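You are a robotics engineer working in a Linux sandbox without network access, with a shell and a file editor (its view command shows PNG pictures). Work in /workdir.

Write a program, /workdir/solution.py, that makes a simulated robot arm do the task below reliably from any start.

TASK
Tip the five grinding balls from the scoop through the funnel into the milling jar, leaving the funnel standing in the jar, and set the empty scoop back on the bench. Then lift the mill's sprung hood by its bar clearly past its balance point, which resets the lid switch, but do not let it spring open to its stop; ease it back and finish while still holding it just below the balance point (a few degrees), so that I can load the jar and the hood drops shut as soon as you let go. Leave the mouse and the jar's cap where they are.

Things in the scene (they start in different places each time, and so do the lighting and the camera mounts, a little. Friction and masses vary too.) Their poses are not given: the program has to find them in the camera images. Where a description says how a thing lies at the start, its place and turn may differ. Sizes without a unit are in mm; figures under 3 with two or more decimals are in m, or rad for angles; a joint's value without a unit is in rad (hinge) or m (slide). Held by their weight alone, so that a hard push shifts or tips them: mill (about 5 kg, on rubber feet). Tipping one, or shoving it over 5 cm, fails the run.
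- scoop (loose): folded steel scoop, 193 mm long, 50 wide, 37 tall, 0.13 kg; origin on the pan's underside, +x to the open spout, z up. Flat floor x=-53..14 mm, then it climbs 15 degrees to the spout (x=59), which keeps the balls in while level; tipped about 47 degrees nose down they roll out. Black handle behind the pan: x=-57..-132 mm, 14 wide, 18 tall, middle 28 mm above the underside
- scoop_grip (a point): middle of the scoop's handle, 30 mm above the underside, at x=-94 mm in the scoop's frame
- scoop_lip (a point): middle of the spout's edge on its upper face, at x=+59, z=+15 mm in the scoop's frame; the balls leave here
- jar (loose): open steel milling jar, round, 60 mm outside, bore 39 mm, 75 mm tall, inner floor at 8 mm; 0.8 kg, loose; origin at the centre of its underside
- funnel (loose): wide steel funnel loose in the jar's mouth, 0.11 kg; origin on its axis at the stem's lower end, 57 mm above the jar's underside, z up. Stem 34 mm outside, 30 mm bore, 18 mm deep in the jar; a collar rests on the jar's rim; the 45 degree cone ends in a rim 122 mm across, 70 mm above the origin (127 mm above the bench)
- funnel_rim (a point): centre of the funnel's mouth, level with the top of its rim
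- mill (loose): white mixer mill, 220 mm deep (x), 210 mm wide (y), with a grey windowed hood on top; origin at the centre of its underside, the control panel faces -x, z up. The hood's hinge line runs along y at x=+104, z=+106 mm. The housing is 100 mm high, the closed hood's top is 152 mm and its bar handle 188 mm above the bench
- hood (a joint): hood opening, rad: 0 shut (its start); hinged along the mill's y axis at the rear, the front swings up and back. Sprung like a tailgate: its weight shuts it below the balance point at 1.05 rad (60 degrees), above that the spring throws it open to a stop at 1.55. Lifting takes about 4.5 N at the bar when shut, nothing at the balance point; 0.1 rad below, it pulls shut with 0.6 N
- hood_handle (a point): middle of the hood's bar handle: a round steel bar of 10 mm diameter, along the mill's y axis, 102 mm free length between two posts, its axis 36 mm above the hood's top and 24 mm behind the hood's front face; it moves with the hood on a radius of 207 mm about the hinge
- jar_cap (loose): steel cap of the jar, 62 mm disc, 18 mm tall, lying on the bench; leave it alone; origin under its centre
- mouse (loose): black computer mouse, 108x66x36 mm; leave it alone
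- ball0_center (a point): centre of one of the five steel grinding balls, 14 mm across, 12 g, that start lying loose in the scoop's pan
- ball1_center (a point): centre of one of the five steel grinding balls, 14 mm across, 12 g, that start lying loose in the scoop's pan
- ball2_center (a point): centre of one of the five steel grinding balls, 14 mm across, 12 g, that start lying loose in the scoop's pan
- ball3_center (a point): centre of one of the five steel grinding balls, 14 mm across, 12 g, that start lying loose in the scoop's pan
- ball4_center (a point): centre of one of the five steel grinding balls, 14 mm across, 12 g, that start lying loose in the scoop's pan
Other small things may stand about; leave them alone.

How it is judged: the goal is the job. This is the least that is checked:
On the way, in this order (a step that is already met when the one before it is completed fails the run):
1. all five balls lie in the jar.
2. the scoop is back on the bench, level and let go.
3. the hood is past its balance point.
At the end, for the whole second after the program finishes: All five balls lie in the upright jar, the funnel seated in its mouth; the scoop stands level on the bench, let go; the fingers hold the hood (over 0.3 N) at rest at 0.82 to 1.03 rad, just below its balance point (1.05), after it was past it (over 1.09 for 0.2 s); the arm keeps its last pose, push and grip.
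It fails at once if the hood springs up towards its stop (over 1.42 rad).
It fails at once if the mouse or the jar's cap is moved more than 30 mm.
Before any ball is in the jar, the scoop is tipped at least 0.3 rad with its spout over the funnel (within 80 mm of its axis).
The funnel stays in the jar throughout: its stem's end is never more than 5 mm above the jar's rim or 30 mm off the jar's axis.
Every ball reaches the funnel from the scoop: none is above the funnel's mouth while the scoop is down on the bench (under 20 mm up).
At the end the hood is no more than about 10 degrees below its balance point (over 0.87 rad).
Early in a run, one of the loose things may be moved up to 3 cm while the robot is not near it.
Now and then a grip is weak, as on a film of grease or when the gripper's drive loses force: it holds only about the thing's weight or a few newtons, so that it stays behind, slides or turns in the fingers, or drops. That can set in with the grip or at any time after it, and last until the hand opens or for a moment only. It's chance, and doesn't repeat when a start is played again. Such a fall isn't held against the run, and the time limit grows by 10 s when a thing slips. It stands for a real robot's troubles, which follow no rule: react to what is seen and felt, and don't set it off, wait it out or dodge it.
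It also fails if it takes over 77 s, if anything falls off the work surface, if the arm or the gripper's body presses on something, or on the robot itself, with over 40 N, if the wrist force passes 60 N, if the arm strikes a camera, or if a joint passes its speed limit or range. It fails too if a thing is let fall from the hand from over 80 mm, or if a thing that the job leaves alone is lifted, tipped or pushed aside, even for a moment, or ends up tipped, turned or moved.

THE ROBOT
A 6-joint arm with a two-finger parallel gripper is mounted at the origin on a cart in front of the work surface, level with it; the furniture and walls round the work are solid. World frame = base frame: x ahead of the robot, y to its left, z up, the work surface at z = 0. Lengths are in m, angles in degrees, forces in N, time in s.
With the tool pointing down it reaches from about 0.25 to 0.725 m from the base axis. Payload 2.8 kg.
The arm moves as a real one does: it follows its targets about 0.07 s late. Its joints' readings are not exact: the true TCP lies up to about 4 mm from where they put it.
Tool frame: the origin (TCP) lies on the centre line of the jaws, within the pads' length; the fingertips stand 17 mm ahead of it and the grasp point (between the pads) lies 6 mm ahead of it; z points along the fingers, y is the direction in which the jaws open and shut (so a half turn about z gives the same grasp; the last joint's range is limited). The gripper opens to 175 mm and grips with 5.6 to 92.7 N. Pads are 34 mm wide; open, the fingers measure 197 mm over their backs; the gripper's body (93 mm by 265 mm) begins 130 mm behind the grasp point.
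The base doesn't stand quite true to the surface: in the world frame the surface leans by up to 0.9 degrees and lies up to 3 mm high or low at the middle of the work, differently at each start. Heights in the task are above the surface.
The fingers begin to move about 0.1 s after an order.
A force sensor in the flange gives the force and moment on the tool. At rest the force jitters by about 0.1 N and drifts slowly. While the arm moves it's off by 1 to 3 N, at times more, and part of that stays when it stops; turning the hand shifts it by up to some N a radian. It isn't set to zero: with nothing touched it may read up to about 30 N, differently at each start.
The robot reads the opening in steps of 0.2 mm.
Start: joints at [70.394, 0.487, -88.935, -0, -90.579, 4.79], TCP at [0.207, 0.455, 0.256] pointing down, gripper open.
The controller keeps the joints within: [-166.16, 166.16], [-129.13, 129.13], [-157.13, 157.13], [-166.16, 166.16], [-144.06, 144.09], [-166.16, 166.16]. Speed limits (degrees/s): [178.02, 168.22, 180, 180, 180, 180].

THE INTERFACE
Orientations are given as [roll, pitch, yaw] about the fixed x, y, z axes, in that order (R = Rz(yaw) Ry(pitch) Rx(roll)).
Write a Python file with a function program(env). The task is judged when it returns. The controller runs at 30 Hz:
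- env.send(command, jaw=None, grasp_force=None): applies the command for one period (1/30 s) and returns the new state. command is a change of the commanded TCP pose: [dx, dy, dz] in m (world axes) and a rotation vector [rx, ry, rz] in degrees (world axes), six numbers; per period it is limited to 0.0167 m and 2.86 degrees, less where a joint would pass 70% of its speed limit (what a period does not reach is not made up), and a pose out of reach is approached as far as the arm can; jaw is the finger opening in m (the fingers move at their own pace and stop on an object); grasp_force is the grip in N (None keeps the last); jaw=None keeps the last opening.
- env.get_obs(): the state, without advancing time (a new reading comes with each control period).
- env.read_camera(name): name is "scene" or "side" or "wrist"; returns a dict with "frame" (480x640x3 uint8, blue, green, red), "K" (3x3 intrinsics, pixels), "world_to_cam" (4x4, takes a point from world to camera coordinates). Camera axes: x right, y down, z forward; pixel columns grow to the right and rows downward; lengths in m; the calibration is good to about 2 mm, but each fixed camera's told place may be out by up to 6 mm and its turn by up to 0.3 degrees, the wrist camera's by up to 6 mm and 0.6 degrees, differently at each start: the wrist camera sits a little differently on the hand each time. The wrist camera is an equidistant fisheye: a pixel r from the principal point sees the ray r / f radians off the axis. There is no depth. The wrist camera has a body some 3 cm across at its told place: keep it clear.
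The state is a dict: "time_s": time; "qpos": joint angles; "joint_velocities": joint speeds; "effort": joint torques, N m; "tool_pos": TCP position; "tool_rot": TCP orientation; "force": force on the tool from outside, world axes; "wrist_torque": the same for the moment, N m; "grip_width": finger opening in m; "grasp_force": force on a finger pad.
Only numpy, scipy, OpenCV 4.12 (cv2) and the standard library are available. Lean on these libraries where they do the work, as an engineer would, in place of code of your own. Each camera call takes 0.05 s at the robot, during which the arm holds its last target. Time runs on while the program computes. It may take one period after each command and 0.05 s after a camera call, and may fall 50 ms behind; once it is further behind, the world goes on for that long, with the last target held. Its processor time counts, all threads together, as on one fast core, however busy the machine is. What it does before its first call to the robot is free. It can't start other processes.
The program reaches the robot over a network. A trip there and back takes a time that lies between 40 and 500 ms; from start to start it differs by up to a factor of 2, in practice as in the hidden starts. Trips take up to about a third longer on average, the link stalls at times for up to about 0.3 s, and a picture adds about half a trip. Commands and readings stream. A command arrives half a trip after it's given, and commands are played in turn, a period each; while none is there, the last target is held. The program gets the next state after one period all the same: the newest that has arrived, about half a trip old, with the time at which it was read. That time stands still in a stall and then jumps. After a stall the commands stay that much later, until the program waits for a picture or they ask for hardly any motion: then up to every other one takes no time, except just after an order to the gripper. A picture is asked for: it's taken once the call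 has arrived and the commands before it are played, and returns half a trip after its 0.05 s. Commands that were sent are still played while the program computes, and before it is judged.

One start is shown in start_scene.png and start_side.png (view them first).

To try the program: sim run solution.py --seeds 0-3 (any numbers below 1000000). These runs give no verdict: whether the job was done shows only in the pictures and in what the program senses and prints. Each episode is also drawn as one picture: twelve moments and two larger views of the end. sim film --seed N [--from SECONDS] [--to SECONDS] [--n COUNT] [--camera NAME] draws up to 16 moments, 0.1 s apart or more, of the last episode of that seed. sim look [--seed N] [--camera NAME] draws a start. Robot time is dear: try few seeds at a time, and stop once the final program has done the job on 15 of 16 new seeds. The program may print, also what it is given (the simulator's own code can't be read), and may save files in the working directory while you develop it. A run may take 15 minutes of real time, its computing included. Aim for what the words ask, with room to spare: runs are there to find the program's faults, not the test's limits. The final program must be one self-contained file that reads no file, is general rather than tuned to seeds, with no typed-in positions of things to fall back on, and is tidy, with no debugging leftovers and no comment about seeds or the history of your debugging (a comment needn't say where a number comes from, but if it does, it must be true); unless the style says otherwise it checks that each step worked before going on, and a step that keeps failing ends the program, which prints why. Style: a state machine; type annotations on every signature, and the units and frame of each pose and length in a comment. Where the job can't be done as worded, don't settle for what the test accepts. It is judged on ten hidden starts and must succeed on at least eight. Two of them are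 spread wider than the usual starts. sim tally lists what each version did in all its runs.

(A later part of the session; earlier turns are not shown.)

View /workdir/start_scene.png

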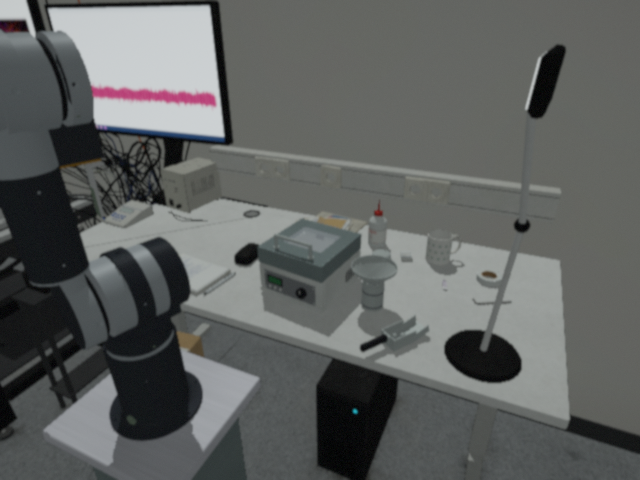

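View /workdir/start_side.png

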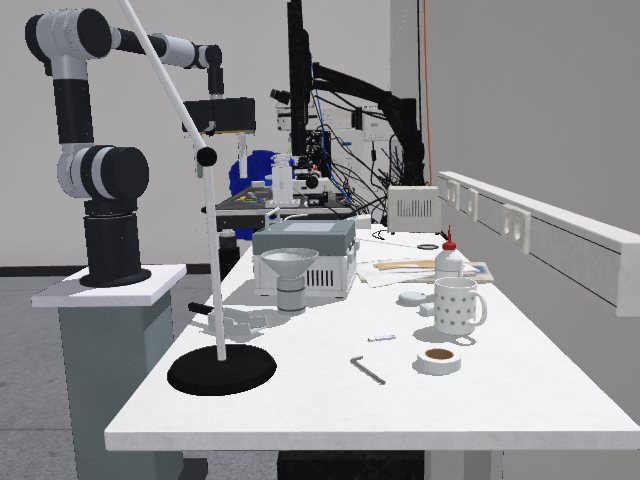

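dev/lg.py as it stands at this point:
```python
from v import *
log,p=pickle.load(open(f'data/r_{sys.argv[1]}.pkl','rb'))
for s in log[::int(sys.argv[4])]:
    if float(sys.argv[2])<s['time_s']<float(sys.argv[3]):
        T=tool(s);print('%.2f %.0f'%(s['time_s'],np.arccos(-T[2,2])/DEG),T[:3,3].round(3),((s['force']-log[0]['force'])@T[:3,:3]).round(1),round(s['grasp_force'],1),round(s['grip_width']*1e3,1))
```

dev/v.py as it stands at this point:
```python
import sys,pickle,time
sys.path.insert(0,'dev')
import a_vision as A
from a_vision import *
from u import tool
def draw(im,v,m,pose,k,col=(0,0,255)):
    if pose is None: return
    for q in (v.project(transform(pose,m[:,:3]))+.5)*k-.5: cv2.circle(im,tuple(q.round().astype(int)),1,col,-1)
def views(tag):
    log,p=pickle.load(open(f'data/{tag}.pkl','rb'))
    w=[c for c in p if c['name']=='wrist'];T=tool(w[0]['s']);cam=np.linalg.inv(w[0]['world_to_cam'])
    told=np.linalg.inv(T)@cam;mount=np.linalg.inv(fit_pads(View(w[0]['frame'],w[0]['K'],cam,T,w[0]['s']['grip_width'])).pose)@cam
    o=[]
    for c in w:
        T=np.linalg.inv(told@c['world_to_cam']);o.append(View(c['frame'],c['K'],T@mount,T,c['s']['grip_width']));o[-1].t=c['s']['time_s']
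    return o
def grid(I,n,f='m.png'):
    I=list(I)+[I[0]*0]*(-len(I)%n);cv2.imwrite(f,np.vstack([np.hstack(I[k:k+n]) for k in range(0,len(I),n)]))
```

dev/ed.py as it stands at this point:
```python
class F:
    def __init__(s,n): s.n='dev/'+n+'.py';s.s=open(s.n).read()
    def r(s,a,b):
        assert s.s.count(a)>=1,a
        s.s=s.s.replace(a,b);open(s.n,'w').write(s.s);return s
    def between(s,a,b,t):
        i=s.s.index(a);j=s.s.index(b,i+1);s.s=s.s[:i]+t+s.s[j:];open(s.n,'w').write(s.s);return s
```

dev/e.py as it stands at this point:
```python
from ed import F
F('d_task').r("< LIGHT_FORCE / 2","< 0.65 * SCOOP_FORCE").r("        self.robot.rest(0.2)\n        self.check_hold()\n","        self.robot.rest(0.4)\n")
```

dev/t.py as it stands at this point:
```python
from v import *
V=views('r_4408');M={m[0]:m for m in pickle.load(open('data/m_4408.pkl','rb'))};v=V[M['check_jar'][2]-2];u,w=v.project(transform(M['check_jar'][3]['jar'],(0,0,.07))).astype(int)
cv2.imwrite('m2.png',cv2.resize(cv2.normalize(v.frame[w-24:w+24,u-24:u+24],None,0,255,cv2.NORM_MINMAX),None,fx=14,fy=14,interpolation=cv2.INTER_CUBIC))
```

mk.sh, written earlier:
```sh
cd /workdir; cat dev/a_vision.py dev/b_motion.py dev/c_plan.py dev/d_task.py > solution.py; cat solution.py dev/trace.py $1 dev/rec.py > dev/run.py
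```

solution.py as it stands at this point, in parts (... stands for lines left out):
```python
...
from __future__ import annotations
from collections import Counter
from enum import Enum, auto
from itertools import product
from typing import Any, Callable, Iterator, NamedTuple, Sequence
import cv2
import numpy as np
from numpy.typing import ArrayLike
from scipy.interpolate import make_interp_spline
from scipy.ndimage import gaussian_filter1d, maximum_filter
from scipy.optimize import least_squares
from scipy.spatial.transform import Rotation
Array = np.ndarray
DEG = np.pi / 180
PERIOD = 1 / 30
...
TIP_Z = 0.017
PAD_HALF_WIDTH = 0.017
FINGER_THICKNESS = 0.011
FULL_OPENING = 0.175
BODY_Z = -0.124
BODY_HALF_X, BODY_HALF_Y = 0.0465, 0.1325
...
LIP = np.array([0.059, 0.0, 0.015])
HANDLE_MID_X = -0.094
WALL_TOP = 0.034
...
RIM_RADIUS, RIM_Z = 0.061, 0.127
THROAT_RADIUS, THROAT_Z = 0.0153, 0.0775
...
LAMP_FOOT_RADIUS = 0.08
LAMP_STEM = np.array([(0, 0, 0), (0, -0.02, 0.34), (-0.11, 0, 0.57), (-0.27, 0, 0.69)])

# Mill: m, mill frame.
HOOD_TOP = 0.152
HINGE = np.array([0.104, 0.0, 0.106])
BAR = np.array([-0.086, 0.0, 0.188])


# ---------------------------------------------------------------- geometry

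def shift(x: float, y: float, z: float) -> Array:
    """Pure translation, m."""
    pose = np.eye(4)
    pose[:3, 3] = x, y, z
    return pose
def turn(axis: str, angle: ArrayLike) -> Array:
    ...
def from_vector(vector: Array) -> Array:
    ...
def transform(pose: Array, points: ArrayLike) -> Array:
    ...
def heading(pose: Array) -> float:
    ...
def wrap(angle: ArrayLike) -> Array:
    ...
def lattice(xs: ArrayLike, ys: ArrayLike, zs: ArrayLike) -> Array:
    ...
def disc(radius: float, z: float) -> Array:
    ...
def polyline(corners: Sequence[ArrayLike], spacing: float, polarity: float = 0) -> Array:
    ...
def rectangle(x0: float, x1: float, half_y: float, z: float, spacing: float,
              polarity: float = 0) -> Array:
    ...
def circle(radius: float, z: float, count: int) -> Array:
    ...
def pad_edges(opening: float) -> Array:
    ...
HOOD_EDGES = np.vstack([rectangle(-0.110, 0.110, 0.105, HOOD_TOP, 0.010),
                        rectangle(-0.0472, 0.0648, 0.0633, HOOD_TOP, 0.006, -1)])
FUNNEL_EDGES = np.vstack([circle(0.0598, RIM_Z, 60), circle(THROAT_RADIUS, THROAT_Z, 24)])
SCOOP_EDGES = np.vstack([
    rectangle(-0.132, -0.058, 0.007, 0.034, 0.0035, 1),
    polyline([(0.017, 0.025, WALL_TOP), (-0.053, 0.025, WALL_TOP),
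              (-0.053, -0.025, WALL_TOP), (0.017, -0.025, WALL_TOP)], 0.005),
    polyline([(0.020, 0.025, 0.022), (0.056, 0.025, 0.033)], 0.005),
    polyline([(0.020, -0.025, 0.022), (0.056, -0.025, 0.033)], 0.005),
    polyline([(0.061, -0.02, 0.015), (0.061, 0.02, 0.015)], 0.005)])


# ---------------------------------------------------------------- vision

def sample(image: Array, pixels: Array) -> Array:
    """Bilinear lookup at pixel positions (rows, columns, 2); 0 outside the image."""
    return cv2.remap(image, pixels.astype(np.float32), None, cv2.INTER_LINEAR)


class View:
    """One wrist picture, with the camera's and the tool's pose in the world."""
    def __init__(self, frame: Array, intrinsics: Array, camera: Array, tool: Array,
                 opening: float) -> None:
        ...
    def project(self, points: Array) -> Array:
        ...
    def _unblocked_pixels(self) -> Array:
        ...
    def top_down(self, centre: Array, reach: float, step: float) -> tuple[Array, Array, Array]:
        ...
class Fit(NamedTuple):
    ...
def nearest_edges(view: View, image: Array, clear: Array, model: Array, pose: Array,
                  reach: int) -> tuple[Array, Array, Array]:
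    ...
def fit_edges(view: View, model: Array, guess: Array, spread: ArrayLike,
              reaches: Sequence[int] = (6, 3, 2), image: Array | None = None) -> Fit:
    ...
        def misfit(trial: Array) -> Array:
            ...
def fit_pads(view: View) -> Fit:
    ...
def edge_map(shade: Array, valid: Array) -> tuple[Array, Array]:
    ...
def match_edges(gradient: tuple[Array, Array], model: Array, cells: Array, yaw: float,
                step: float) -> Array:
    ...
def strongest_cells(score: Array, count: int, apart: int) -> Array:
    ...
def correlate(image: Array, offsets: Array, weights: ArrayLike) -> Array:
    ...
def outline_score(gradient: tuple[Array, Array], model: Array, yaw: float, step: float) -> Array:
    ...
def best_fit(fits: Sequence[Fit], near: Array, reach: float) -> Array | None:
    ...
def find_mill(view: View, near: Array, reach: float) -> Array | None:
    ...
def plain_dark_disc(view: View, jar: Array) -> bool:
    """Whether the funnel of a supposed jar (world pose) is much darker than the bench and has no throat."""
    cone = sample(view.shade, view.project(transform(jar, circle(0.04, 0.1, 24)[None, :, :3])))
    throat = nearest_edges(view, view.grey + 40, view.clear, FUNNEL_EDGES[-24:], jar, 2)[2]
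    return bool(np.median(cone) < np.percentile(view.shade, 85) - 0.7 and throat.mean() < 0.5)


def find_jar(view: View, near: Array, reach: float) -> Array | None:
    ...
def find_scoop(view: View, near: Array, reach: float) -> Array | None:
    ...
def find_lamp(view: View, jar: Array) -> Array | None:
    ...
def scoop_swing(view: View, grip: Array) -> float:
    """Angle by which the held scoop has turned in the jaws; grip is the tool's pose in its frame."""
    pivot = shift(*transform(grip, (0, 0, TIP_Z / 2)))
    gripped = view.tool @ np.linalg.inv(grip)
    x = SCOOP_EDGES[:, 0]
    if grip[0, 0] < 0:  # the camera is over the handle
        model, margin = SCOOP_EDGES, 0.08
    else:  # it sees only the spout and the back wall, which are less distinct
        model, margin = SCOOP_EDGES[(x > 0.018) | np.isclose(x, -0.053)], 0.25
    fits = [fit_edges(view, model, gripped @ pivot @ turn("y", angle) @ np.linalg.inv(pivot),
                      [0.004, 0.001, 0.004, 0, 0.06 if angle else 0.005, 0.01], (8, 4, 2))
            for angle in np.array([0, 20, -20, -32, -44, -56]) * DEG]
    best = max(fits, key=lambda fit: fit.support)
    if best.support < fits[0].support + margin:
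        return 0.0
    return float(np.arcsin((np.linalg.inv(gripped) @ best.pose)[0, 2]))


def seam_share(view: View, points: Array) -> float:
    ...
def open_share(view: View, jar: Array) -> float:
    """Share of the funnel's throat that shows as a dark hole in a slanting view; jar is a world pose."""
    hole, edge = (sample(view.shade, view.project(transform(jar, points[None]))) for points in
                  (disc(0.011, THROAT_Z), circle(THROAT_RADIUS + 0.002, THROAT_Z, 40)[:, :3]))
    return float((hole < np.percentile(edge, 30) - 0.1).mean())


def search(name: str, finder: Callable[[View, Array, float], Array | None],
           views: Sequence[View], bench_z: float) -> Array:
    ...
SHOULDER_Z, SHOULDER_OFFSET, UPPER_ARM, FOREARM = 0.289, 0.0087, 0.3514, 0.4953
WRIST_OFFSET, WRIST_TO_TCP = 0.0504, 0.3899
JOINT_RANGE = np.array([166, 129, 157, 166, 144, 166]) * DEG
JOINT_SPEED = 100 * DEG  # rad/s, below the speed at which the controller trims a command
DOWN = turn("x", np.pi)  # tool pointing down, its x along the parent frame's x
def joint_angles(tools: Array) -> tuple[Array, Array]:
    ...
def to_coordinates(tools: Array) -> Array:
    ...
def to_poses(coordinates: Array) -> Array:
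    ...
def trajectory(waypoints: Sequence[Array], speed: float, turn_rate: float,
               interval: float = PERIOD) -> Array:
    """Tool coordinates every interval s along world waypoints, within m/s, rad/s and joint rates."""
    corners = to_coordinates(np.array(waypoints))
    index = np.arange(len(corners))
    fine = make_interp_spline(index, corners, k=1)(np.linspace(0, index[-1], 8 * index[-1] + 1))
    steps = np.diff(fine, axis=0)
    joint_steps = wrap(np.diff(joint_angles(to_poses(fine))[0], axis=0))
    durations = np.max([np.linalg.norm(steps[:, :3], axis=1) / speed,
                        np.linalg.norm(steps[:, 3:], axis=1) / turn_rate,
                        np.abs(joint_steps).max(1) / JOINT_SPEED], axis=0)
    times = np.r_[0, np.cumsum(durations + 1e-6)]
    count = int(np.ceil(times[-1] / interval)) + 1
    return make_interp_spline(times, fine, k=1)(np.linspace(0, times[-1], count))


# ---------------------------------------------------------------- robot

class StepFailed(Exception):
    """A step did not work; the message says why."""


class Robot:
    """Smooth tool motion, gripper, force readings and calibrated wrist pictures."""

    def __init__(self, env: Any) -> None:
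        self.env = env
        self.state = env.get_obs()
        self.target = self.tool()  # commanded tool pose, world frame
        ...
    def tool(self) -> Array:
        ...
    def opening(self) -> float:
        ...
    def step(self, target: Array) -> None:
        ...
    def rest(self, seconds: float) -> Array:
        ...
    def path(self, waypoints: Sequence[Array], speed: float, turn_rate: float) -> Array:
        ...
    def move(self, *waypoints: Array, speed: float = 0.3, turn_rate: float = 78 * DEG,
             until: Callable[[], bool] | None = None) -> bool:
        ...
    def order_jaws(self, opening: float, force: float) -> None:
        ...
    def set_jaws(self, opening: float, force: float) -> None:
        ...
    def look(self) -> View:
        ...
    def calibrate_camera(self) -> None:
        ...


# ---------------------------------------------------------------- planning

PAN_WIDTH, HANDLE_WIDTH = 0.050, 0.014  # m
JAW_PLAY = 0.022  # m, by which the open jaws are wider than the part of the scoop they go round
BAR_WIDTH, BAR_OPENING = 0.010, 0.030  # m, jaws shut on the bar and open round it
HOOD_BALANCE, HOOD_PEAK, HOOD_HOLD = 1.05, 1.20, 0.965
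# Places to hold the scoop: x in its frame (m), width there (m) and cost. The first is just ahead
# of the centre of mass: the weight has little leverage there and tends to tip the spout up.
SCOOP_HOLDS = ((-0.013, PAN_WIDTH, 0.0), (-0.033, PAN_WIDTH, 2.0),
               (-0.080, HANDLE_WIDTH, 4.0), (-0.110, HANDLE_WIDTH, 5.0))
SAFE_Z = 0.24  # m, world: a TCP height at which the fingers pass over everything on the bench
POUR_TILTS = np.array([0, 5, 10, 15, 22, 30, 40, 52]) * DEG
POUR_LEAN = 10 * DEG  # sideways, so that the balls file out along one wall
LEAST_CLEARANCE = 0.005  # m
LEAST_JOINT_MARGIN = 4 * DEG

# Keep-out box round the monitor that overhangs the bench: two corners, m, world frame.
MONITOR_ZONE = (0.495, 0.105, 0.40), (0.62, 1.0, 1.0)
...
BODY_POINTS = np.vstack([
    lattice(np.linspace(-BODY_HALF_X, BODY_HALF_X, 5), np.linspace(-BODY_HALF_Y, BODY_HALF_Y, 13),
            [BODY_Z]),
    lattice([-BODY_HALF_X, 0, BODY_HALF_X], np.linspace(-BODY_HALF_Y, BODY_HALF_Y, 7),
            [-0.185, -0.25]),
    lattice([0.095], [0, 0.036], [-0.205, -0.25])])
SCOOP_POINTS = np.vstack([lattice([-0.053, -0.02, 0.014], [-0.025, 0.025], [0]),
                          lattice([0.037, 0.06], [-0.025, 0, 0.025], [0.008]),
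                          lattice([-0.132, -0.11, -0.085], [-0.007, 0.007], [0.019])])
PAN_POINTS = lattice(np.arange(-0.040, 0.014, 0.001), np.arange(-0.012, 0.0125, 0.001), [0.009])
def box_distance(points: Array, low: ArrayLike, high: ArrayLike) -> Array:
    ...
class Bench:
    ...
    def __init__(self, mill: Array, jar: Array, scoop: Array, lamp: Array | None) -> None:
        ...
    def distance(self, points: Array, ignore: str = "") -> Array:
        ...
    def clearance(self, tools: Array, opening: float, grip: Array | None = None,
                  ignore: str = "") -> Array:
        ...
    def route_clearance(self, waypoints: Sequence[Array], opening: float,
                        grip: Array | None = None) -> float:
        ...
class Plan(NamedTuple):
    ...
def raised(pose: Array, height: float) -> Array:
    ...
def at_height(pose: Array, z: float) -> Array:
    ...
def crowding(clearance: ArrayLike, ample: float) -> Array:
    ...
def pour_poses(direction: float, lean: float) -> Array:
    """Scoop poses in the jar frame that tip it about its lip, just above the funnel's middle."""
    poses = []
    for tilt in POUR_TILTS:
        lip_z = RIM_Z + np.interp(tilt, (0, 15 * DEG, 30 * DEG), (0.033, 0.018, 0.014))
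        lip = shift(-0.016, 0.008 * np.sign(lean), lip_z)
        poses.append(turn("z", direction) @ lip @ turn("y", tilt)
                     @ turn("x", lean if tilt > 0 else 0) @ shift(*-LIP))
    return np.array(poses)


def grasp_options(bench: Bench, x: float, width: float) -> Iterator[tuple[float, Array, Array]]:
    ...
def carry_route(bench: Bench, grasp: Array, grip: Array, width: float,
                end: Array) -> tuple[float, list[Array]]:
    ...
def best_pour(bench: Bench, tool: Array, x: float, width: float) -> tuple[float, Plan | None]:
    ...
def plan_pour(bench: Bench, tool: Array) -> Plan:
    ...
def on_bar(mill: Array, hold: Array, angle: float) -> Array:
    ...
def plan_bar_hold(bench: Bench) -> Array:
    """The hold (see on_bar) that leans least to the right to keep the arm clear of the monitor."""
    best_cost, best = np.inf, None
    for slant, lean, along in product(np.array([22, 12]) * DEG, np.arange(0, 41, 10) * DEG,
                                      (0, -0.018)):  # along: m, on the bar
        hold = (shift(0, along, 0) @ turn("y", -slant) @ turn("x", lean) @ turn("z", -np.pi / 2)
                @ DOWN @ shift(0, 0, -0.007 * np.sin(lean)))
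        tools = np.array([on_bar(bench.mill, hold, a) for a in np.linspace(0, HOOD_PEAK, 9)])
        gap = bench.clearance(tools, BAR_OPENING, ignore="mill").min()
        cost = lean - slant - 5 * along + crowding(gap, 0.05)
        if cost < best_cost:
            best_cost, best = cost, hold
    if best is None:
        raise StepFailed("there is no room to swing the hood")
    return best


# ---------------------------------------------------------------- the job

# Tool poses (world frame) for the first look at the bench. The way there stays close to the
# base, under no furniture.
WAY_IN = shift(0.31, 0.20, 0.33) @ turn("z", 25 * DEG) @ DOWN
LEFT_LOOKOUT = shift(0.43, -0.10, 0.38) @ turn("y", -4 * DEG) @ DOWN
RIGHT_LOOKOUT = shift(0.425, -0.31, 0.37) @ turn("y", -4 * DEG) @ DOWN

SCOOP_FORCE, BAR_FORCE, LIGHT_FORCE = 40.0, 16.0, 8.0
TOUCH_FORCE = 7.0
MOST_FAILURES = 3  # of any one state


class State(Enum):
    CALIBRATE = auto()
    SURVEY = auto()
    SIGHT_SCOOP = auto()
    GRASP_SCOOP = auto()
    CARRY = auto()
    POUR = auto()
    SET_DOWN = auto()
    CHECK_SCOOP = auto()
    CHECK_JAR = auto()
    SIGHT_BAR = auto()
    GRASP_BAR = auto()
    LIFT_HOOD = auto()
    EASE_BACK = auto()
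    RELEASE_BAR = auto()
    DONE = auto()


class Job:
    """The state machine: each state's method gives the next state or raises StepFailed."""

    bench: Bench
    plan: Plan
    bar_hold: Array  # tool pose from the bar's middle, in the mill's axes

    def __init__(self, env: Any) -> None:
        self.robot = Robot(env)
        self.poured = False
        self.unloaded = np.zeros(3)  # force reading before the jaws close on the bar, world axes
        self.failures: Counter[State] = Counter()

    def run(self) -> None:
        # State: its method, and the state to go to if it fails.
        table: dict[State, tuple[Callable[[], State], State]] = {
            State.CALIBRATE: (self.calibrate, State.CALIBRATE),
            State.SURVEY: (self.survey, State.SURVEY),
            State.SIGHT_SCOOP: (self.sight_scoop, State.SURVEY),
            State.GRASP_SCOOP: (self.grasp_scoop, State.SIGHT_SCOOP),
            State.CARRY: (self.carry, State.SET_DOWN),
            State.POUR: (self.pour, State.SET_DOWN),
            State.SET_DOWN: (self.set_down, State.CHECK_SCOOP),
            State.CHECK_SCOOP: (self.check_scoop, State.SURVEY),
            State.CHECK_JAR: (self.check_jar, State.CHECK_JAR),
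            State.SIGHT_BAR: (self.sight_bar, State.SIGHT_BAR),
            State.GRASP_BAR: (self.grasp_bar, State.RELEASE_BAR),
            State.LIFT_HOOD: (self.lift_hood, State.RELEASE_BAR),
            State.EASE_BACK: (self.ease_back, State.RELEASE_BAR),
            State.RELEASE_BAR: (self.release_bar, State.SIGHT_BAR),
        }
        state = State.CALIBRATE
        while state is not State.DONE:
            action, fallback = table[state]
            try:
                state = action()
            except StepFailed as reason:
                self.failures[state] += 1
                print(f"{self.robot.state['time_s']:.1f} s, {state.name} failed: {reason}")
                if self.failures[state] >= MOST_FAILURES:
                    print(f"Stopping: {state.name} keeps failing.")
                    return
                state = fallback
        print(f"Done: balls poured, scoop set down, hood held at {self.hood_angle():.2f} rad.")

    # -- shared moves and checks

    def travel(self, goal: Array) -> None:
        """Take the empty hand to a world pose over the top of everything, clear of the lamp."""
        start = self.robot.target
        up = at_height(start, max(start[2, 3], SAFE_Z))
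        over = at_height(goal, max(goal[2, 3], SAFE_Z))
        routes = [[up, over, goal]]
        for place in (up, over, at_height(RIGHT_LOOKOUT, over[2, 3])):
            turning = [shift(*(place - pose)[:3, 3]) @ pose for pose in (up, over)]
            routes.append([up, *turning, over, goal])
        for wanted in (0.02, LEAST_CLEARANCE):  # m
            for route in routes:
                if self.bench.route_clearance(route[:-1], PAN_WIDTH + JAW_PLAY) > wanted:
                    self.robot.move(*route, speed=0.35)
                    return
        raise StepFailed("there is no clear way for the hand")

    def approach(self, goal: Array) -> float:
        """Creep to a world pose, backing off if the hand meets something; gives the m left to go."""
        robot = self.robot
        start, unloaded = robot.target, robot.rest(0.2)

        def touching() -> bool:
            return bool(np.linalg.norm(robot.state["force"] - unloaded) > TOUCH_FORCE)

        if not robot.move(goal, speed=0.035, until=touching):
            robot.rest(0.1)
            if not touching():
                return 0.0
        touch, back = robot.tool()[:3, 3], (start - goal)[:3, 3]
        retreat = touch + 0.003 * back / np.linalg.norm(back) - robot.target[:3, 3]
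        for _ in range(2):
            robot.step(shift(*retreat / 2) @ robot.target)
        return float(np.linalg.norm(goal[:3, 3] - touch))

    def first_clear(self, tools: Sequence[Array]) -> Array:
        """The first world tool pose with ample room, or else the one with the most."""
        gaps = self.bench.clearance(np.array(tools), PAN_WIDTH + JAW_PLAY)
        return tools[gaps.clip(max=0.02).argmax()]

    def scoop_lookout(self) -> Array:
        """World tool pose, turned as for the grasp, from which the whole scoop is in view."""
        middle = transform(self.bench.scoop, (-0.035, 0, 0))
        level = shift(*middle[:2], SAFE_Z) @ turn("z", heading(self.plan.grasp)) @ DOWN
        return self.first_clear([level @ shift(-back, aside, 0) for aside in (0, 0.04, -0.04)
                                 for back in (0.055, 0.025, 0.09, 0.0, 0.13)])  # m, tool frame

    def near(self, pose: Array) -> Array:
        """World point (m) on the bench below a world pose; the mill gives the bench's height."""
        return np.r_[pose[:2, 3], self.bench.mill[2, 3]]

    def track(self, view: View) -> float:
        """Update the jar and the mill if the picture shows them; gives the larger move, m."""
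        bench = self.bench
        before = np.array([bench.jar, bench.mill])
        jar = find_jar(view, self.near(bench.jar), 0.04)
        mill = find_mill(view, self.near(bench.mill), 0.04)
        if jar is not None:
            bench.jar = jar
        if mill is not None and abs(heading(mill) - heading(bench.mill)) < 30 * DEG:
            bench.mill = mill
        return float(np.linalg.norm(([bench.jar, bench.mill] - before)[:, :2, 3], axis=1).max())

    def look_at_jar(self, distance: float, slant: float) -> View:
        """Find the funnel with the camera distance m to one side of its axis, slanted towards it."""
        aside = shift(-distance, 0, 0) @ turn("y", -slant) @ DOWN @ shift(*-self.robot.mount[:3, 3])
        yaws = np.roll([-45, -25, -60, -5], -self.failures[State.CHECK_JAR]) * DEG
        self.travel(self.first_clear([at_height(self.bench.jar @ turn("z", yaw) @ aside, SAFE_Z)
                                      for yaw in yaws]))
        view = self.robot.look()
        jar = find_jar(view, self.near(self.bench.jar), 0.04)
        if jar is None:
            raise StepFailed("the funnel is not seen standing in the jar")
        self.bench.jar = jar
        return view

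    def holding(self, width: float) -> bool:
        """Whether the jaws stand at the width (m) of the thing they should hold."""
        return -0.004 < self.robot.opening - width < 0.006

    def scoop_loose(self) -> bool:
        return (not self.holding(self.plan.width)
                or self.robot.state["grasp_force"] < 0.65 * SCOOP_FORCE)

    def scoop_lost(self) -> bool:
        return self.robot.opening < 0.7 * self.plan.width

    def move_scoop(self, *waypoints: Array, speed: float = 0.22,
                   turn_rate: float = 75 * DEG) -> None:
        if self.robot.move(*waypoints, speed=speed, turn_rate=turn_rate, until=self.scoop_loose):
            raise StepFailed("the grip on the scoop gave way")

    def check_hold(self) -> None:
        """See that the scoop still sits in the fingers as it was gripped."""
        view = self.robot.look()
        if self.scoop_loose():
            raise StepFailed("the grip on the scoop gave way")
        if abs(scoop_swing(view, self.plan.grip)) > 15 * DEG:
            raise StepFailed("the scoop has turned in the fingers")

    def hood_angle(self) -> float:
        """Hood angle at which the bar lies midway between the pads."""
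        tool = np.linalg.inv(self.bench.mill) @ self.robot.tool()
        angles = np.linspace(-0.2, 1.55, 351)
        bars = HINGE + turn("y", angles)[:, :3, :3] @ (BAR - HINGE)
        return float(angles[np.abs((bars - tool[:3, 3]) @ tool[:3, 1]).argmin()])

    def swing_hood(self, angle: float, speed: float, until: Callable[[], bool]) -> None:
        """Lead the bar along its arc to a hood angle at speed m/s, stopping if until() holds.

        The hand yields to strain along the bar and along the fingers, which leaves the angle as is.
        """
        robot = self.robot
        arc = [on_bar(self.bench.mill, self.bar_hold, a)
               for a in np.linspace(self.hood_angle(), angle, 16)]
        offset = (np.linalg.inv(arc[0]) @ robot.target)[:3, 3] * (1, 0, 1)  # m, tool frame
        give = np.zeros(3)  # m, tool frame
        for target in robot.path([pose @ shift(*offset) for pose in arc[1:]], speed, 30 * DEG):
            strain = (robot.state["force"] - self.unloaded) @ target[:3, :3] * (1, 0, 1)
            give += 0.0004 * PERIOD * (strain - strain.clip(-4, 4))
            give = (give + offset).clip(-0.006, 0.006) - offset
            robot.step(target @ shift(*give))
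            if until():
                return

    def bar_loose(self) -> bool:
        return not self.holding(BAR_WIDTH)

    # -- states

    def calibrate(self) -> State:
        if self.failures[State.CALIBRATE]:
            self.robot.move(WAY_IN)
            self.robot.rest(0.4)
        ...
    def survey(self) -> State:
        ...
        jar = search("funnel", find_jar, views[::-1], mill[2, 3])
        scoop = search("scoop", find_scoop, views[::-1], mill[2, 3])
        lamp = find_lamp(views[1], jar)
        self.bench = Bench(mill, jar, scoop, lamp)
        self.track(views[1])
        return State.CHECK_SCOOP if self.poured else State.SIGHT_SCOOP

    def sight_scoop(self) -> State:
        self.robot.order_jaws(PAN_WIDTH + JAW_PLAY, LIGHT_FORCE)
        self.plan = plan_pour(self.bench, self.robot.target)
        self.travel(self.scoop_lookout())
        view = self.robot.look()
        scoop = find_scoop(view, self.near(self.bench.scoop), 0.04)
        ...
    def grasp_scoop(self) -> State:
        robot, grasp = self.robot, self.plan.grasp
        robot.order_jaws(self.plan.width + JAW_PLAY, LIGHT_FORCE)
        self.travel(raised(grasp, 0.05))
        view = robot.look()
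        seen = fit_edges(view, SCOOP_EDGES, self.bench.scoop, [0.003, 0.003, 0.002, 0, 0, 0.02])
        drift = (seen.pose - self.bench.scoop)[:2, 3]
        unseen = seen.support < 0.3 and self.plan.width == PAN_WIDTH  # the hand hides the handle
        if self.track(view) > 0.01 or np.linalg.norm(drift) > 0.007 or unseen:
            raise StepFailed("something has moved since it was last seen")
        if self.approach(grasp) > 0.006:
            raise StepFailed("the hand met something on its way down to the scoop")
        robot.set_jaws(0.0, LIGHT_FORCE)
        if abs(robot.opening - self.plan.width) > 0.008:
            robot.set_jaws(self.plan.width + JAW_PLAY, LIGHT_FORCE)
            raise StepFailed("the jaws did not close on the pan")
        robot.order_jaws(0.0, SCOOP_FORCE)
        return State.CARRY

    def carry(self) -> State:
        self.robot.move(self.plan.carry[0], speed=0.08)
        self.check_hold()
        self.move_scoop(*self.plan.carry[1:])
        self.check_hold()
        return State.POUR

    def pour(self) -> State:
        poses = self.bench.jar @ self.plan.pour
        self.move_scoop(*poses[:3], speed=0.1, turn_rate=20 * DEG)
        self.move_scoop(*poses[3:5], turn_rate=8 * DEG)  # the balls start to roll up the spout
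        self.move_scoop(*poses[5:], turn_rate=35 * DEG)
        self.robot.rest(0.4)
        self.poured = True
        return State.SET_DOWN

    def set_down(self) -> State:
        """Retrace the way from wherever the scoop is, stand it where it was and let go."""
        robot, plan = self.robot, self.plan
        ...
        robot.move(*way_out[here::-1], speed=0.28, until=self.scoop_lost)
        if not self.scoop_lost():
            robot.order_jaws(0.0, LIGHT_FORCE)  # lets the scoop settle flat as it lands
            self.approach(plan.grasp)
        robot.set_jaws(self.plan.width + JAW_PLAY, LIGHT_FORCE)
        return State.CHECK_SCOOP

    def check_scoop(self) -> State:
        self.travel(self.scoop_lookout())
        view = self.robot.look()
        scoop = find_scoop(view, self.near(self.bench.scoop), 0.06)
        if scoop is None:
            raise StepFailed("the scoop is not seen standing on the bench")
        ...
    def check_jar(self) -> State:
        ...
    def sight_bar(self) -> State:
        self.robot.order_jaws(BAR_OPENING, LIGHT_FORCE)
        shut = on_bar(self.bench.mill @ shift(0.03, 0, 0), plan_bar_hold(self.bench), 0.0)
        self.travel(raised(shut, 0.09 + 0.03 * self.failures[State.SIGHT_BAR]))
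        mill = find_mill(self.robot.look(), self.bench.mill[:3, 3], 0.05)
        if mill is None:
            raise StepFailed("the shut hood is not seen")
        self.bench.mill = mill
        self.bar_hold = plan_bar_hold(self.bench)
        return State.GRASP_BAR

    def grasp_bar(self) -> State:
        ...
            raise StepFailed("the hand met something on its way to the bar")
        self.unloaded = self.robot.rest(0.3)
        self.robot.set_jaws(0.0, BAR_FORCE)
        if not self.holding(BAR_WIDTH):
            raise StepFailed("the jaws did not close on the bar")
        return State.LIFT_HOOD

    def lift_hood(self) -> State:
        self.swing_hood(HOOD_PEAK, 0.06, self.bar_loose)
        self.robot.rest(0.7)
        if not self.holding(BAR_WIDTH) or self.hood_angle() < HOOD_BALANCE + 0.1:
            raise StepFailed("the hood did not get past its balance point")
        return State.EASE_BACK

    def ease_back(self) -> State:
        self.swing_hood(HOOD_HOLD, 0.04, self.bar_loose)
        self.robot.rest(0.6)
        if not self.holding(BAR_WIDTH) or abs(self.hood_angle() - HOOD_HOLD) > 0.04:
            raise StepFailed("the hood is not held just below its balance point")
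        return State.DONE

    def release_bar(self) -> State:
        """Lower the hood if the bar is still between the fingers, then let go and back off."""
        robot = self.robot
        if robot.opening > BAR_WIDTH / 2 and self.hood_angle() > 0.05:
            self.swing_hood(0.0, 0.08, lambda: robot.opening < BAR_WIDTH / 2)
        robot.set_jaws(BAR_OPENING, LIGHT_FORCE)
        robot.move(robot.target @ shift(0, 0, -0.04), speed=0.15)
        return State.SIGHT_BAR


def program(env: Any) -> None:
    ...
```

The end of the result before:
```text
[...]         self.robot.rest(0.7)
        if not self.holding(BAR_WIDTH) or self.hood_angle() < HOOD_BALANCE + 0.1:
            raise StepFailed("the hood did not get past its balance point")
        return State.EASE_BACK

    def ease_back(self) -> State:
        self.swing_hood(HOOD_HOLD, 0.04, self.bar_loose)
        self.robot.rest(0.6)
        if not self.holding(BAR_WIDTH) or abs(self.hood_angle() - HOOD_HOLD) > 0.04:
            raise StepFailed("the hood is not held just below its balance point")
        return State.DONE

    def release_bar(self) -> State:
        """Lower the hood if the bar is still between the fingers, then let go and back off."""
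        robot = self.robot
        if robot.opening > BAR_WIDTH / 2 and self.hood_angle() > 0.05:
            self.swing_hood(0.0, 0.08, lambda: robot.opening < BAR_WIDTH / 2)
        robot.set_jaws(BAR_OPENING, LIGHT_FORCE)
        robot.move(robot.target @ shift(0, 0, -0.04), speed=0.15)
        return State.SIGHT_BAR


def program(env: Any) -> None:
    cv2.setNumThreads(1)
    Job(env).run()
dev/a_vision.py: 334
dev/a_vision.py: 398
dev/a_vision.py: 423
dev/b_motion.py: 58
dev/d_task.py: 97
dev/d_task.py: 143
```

```bash
cd /workdir; f=$(sim film --seed 16 --from 28.9 --to 31.9 --n 16 --camera wrist | awk '{print $2}'); cp $f m.png; python3 dev/lg.py 10095 28.8 32 6;  python3 dev/lg.py 5909 44.7 47.6 3
```

View /workdir/m.png

```text
28.82 0 [ 0.525 -0.376  0.174] [-0.3 -1.9  1.9] 39.9 49.9
29.02 1 [ 0.523 -0.378  0.171] [-1.5 -0.4  2.6] 39.9 49.9
29.22 5 [ 0.524 -0.377  0.173] [-0.7 -0.6 -0. ] 39.9 49.9
29.41 8 [ 0.524 -0.375  0.174] [-2.5 -2.1  0.7] 39.9 49.9
29.62 12 [ 0.524 -0.374  0.176] [-2.2 -3.3  3.3] 39.9 49.9
29.82 14 [ 0.526 -0.373  0.176] [-1.2 -1.6  0.8] 39.9 49.9
30.02 14 [ 0.527 -0.373  0.175] [-1.1 -1.1  0.5] 39.9 49.9
30.22 14 [ 0.526 -0.373  0.176] [-1.7 -1.2  1. ] 39.9 49.9
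30.42 15 [ 0.527 -0.373  0.176] [-1.8 -1.5  0.6] 39.9 49.9
30.62 16 [ 0.528 -0.372  0.176] [-2.5 -0.6  1.2] 39.9 49.9
30.82 18 [ 0.529 -0.371  0.177] [-1.9 -0.7  1.1] 39.9 49.9
31.02 19 [ 0.529 -0.37   0.178] [-1.  -0.4  1.2] 39.9 49.9
31.22 20 [ 0.53  -0.37   0.179] [-1.3 -0.8  0.7] 39.9 49.9
31.42 22 [ 0.531 -0.369  0.18 ] [-1.8 -0.8  0.1] 40.0 49.9
31.62 23 [ 0.532 -0.369  0.182] [-1.6 -1.1 -0.6] 40.1 49.9
31.82 24 [ 0.532 -0.368  0.182] [-1.1 -0.7  0.1] 40.0 49.9
44.73 22 [ 0.467 -0.059  0.204] [ 3.2 -1.7  4.9] 16.4 9.1
44.83 22 [ 0.47  -0.059  0.209] [ 2.7 -1.   4.3] 16.4 9.0
44.92 22 [ 0.473 -0.059  0.215] [ 3.6 -0.4  5.1] 16.5 9.0
45.02 22 [ 0.477 -0.059  0.22 ] [ 0.3 -1.8  4.1] 1.3 13.0
45.12 22 [ 0.481 -0.059  0.226] [-0.3 -2.2  3.8] 1.7 34.4
45.23 22 [ 0.484 -0.059  0.229] [ 0.2 -1.5  3.4] 1.7 59.0
45.33 22 [ 0.483 -0.059  0.228] [ 0.5 -0.4  4. ] 1.7 67.8
45.42 22 [ 0.483 -0.059  0.228] [ 0.1 -0.5  3.7] 1.5 68.8
45.52 22 [ 0.482 -0.059  0.228] [ -0.6  10.4 -11.1] 7.0 64.9
45.62 21 [ 0.475 -0.058  0.225] [ -0.4  28.8 -27.8] 16.0 44.3
45.73 21 [ 0.475 -0.058  0.225] [  1.2  24.2 -24.5] 12.0 19.4
45.83 21 [ 0.476 -0.058  0.225] [ -0.4  24.4 -26.1] 16.0 9.6
45.92 21 [ 0.476 -0.058  0.225] [ -0.4  21.  -23. ] 16.0 9.6
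46.02 21 [ 0.476 -0.058  0.226] [ -0.   19.9 -23. ] 16.0 9.6
46.12 21 [ 0.474 -0.058  0.226] [  0.3  19.7 -23.2] 16.0 9.6
46.23 21 [ 0.469 -0.058  0.222] [ -1.4  21.2 -23.5] 16.0 9.6
46.33 21 [ 0.462 -0.058  0.216] [ -2.5  23.4 -23.6] 16.0 9.6
46.42 21 [ 0.457 -0.058  0.209] [ -5.5  23.7 -21.9] 16.0 9.6
46.52 21 [ 0.455 -0.058  0.204] [  0.4  18.4 -33.5] 16.0 9.6
46.62 21 [ 0.455 -0.058  0.201] [  0.5  10.4 -33.4] 16.0 9.6
46.73 22 [ 0.455 -0.058  0.198] [  1.2   4.8 -34.5] 16.0 9.6
46.83 22 [ 0.455 -0.058  0.197] [  0.3   3.3 -35.4] 16.0 9.6
46.92 22 [ 0.457 -0.058  0.197] [  0.4  -3.8 -15.8] 8.0 9.8
47.02 22 [ 0.456 -0.058  0.195] [ 0.2 -4.   0.8] 0.0 20.0
47.12 22 [ 0.456 -0.058  0.194] [-0.  -4.1  0.8] 0.0 28.9
47.23 22 [ 0.456 -0.058  0.194] [-0.  -3.9  0.7] 0.0 29.8
47.33 22 [ 0.456 -0.058  0.194] [ 0.4 -3.8  0.3] 0.0 30.0
47.42 22 [ 0.456 -0.058  0.193] [-0.1 -4.2  0.5] 0.0 30.0
47.52 22 [ 0.456 -0.058  0.193] [-0.5 -3.7  1.2] 0.0 30.0
```

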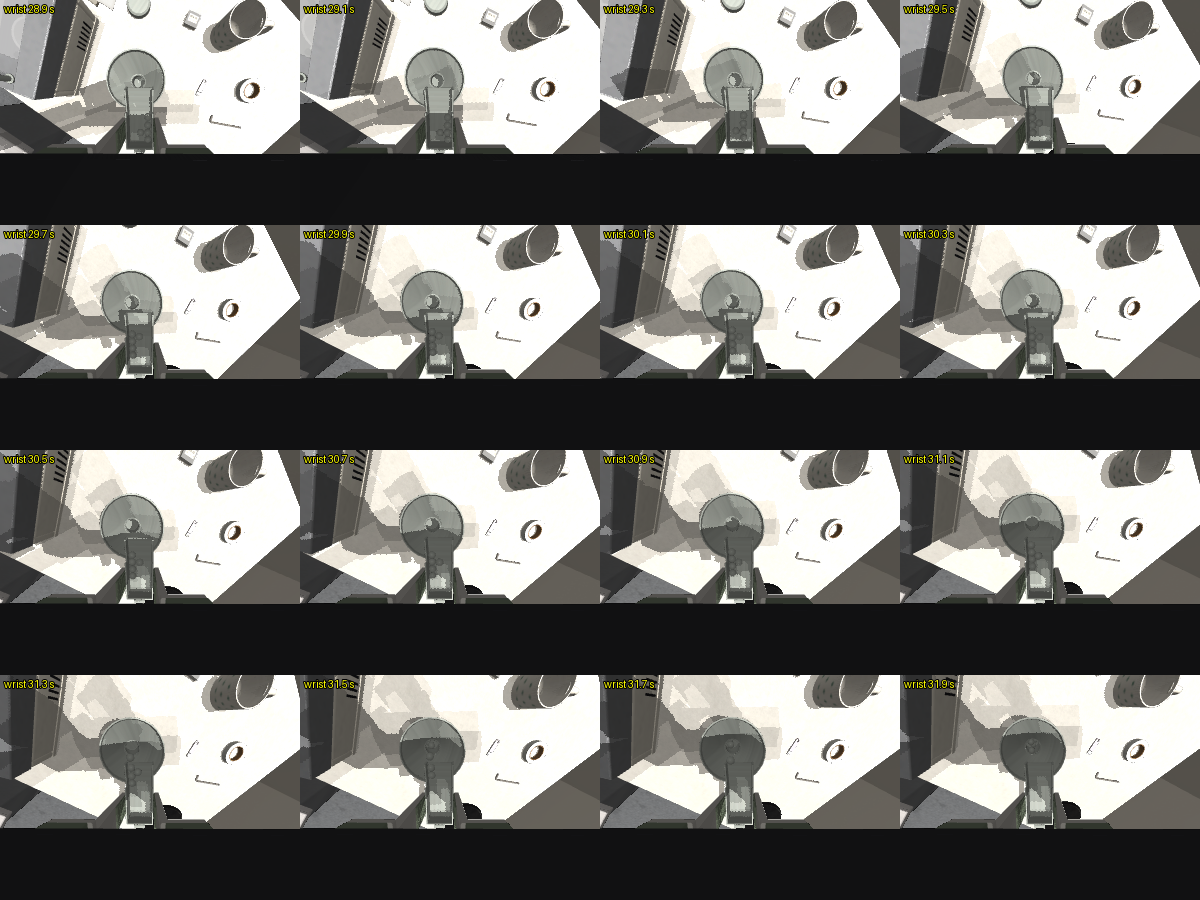

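```bash
cd /workdir; cat > dev/z.py <<'E'
from v import *
a=cv2.imread(sys.argv[1]);I=[]
for r in range(4):
    for c in range(4):
        t=cv2.cvtColor(a[r*225:r*225+225,c*300:c*300+300],6);z=cv2.resize(t[58:152,115:162],None,fx=5,fy=5,interpolation=cv2.INTER_CUBIC);z=cv2.createCLAHE(6,(2,4)).apply(z);z[:24,:140]=cv2.resize(t[:12,:70],None,fx=2,fy=2);I.append(z)
grid(I,8,'m2.png')
E
python3 dev/z.py m.png
```

View /workdir/m2.png

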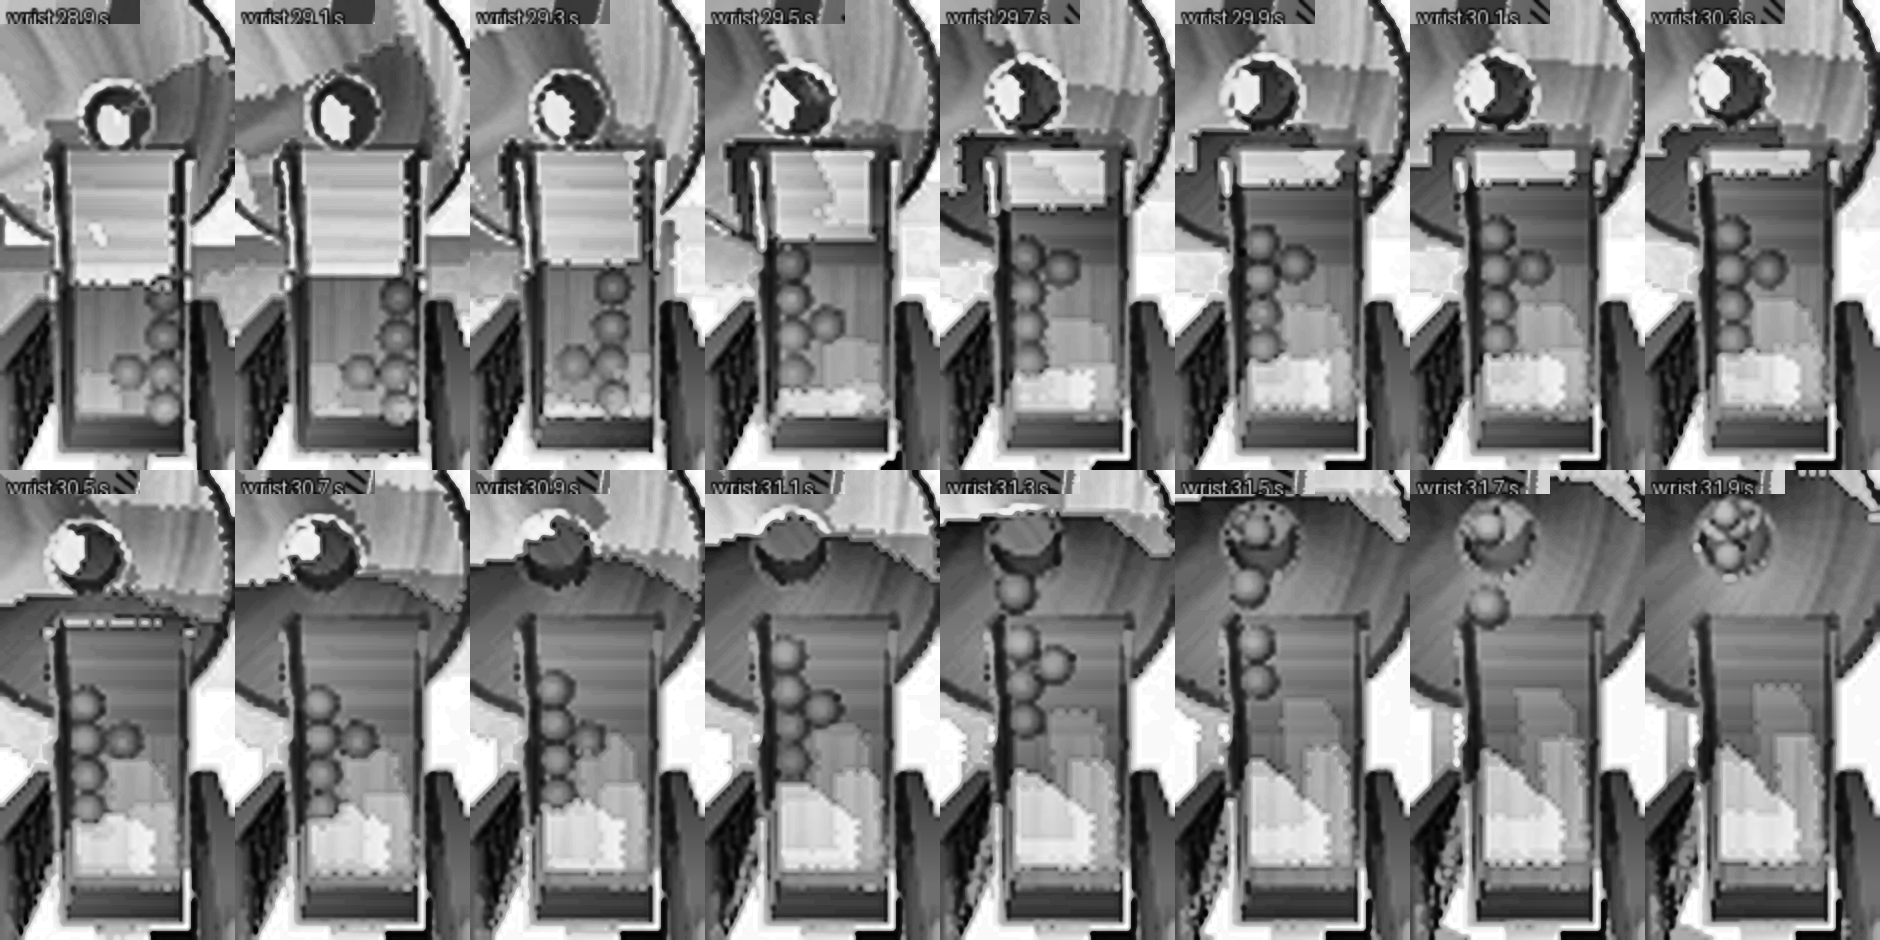

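```bash
cd /workdir; cat > dev/e.py <<'E'
from ed import F
F('c_plan').r("[0, 5, 10, 15, 22","[0, 3, 8, 15, 22").r("shift(-0.016,","shift(-0.020,")
t=F('d_task')
t.between("    def pour(self)","        self.poured = True",'''    def pour(self) -> State:
        """Gather the balls along one wall at the foot of the spout, then tip them out."""
        poses = self.bench.jar @ self.plan.pour
        self.move_scoop(*poses[:3], speed=0.1, turn_rate=16 * DEG)
        self.move_scoop(*poses[3:], turn_rate=20 * DEG)
        self.robot.rest(0.3)
''')
t.between("    def lift_hood","    def release_bar",'''    def lift_hood(self) -> State:
        self.hold_hood_at(HOOD_PEAK, 0.06)
        return State.EASE_BACK

    def ease_back(self) -> State:
        self.hold_hood_at(HOOD_HOLD, 0.04)
        return State.DONE

''')
t.r("    # -- states",'''    def hold_hood_at(self, angle: float, speed: float) -> None:
        """Swing the hood to an angle at speed m/s and see that it rests there in the fingers."""
        if not self.swing_hood(angle, speed, self.bar_loose):
            self.robot.rest(0.7)
        if self.bar_loose():
            raise StepFailed("the grip on the bar gave way")
        if abs(self.hood_angle() - angle) > 0.04:
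            raise StepFailed(f"the hood did not get to {angle:.2f} rad")

    # -- states''')
t.r("until: Callable[[], bool]) -> None:","until: Callable[[], bool]) -> bool:").r("Lead the bar along its arc to a hood angle at speed m/s, stopping if until() holds.","Lead the bar to a hood angle at speed m/s; stops and gives True if until() holds.")
t.r("            if until():\n                return\n","            if until():\n                return True\n        return False\n")
t.r("            self.swing_hood(0.0, 0.08,","            robot.order_jaws(0.0, LIGHT_FORCE)  # lets the bar slide in the pads, free of strain\n            self.swing_hood(0.02, 0.08,")
F('c_plan').r("HOOD_BALANCE, HOOD_PEAK, HOOD_HOLD = 1.05, 1.20, 0.965","HOOD_BALANCE = 1.05\nHOOD_PEAK, HOOD_HOLD = HOOD_BALANCE + 0.15, HOOD_BALANCE - 0.08")
t.r("            bench.mill = mill\n        return float","            bench.mill = at_height(mill, bench.mill[2, 3])\n        return float")
t.between("        view = robot.look()\n        seen =","        if self.approach(grasp) > 0.006",'''        if self.things_moved(robot.look()) and not self.failures[State.GRASP_SCOOP]:
            raise StepFailed("something seems to have moved since it was last seen")
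''')
t.r("    def look_at_jar",'''    def things_moved(self, view: View) -> bool:
        """Whether a picture from just above the grasp disagrees with what was seen before."""
        seen = fit_edges(view, SCOOP_EDGES, self.bench.scoop, [0.003, 0.003, 0.002, 0, 0, 0.02])
        drift = np.linalg.norm((seen.pose - self.bench.scoop)[:2, 3])  # m
        in_view = self.plan.width == PAN_WIDTH  # over the handle, the hand hides most of the scoop
        return bool(self.track(view) > 0.012 or drift > 0.007 or (in_view and seen.support < 0.3))

    def look_at_jar''')
t.r("did not close on the pan","did not close on the scoop")
t.r('''keeps failing.")
''','''keeps failing.")
                    if fallback in (State.SET_DOWN, State.RELEASE_BAR):
                        table[fallback][0]()
''')
t.r("backing off if the hand meets something; gives the m left to go.","backing off from any touch; gives the distance (m) left to go.").r("Find the funnel with the camera distance m to one side of its axis, slanted towards it.","Find the funnel with the camera distance m off its axis and slanted towards it.")
t.r("over the top of everything, clear of the lamp.","over the top of the things on the bench.").r("The way there stays close to the\n# base, under no furniture.","The way there stays close to the\n# base to pass the monitor.")
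v=F('a_vision')
v.r("Whether the funnel of a supposed jar (world pose) is much darker than the bench and has no throat.","Whether the funnel of a supposed jar (world pose) is very dark and has no throat.").r("Angle by which the held scoop has turned in the jaws; grip is the tool's pose in its frame.","Angle by which the scoop has turned in the jaws; grip is the tool's pose in its frame.").r("Share of the funnel's throat that shows as a dark hole in a slanting view; jar is a world pose.","Share of the throat over a jar (world pose) that shows as a dark hole when seen aslant.")
v.r("# ---------------------------------------------------------------- vision\n","# ---------------------------------------------------------------- vision\n# A find_ function with near and reach searches within reach (m) of near, a world point on the bench.\n".replace("A find_ function with near and reach searches","The mill, jar and scoop are searched for"))
v.r("# ---------------------------------------------------------------- geometry",'class StepFailed(Exception):\n    """A step did not work; the message says why."""\n\n\n# ---------------------------------------------------------------- geometry')
F('b_motion').r('class StepFailed(Exception):\n    """A step did not work; the message says why."""\n\n\n',"").r("Tool coordinates every interval s along world waypoints, within m/s, rad/s and joint rates.","Tool coordinates every interval s along world waypoints, at most at speed and turn_rate.")
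E
python3 dev/e.py; sh dev/mk.sh; awk 'length>100{print FNR}' solution.py; cat > dev/t.py <<'E'
from v import *
import glob
_b=A.best_fit
def bf(f,n,r):
    P=_b(f,n,r);b=max(f,key=lambda x:x.support,default=None)
    S.append('--' if b is None else '%.2f/%.2f'%(b.support,max([x.support for x in f if np.abs(x.pose-b.pose)[:2,3].max()>.01 or abs(wrap(heading(x.pose)-heading(b.pose)))>.1],default=0)));return P
A.best_fit=bf
for f in sorted(glob.glob('data/r_*.pkl')):
    M={m[0]:m for m in pickle.load(open(f.replace('r_','m_'),'rb'))}
    if 'sight_bar' not in M: continue
    V=views(f[5:-4]);S=[];z=M['survey'][3]['mill'][2,3];n=lambda k:np.r_[V[k].camera[:2,3],z]
    find_mill(V[1],n(1),.27);find_jar(V[2],n(2),.27);find_scoop(V[2],n(2),.27)
    for st,fn,o,d in (('sight_scoop',find_scoop,'scoop',1),('check_scoop',find_scoop,'scoop',1),('check_jar',find_jar,'jar',2),('check_jar',find_jar,'jar',1),('sight_bar',find_mill,'mill',1)): fn(V[M[st][2]-d],M[st][3][o][:3,3],.05)
    print(f[7:-4].ljust(6),*S)
E
OMP_NUM_THREADS=1 python3 dev/t.py; OMP_NUM_THREADS=1 timeout 400 python3 dev/mock.py 5 24
```

```text
10095  0.89/0.51 0.92/0.22 0.79/0.51 0.84/0.49 0.85/0.50 0.98/0.41 0.75/0.23 0.83/0.43
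11382  0.96/0.51 0.85/0.20 0.91/0.46 0.85/0.51 0.89/0.51 0.76/0.23 0.88/0.18 0.97/0.47
13779  0.95/0.57 0.76/0.25 0.95/0.00 0.88/0.53 0.88/0.53 0.99/0.24 0.83/0.33 0.96/0.55
20706  0.90/0.61 0.90/0.25 0.92/0.00 0.95/0.52 0.96/0.00 0.85/0.20 0.90/0.15 0.79/0.45
23105  0.81/0.60 0.81/0.25 0.84/0.00 0.78/0.00 0.79/0.00 0.56/0.19 0.93/0.56 0.88/0.58
2640   0.97/0.60 0.98/0.23 0.86/0.00 0.81/0.00 0.77/0.00 0.86/0.13 0.99/0.19 0.87/0.51
353    0.91/0.57 0.86/0.27 0.86/0.00 0.79/0.00 0.76/0.00 0.87/0.49 0.80/0.60 0.84/0.62
4049   0.94/0.51 0.85/0.25 0.85/0.57 0.77/0.52 0.78/0.55 0.75/0.45 0.77/0.43 0.91/0.51
4056   0.92/0.54 0.75/0.26 0.79/0.48 0.86/0.60 0.82/0.00 0.80/0.33 0.80/0.24 0.88/0.64
4408   0.92/0.56 0.86/0.19 0.77/0.00 0.81/0.53 0.79/0.57 0.77/0.24 0.94/0.24 0.88/0.45
4930   0.81/0.48 0.92/0.21 0.81/0.51 0.84/0.63 0.79/0.00 0.98/0.25 0.85/0.51 0.86/0.49
5909   0.92/0.55 0.96/0.24 0.86/0.00 0.84/0.00 0.87/0.00 0.77/0.17 0.93/0.21 0.92/0.53
684    0.98/0.61 0.86/0.31 0.87/0.39 0.86/0.73 0.89/0.62 0.70/0.19 0.81/0.20 0.89/0.58
7184   0.89/0.57 0.96/0.26 0.81/0.00 0.74/0.53 0.74/0.00 0.88/0.14 0.70/0.27 0.76/0.46
8321   0.94/0.49 0.94/0.25 0.71/0.30 0.85/0.50 0.88/0.32 0.68/0.23 0.87/0.31 0.82/0.30
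9186   0.78/0.62 0.98/0.32 0.86/0.00 0.88/0.51 0.91/0.00 0.99/0.23 0.86/0.29 0.87/0.49
9230   0.90/0.63 0.99/0.26 0.77/0.00 0.78/0.00 0.81/0.00 0.99/0.21 0.95/0.36 0.90/0.60
38.61111111111148 40.333333333333606
```

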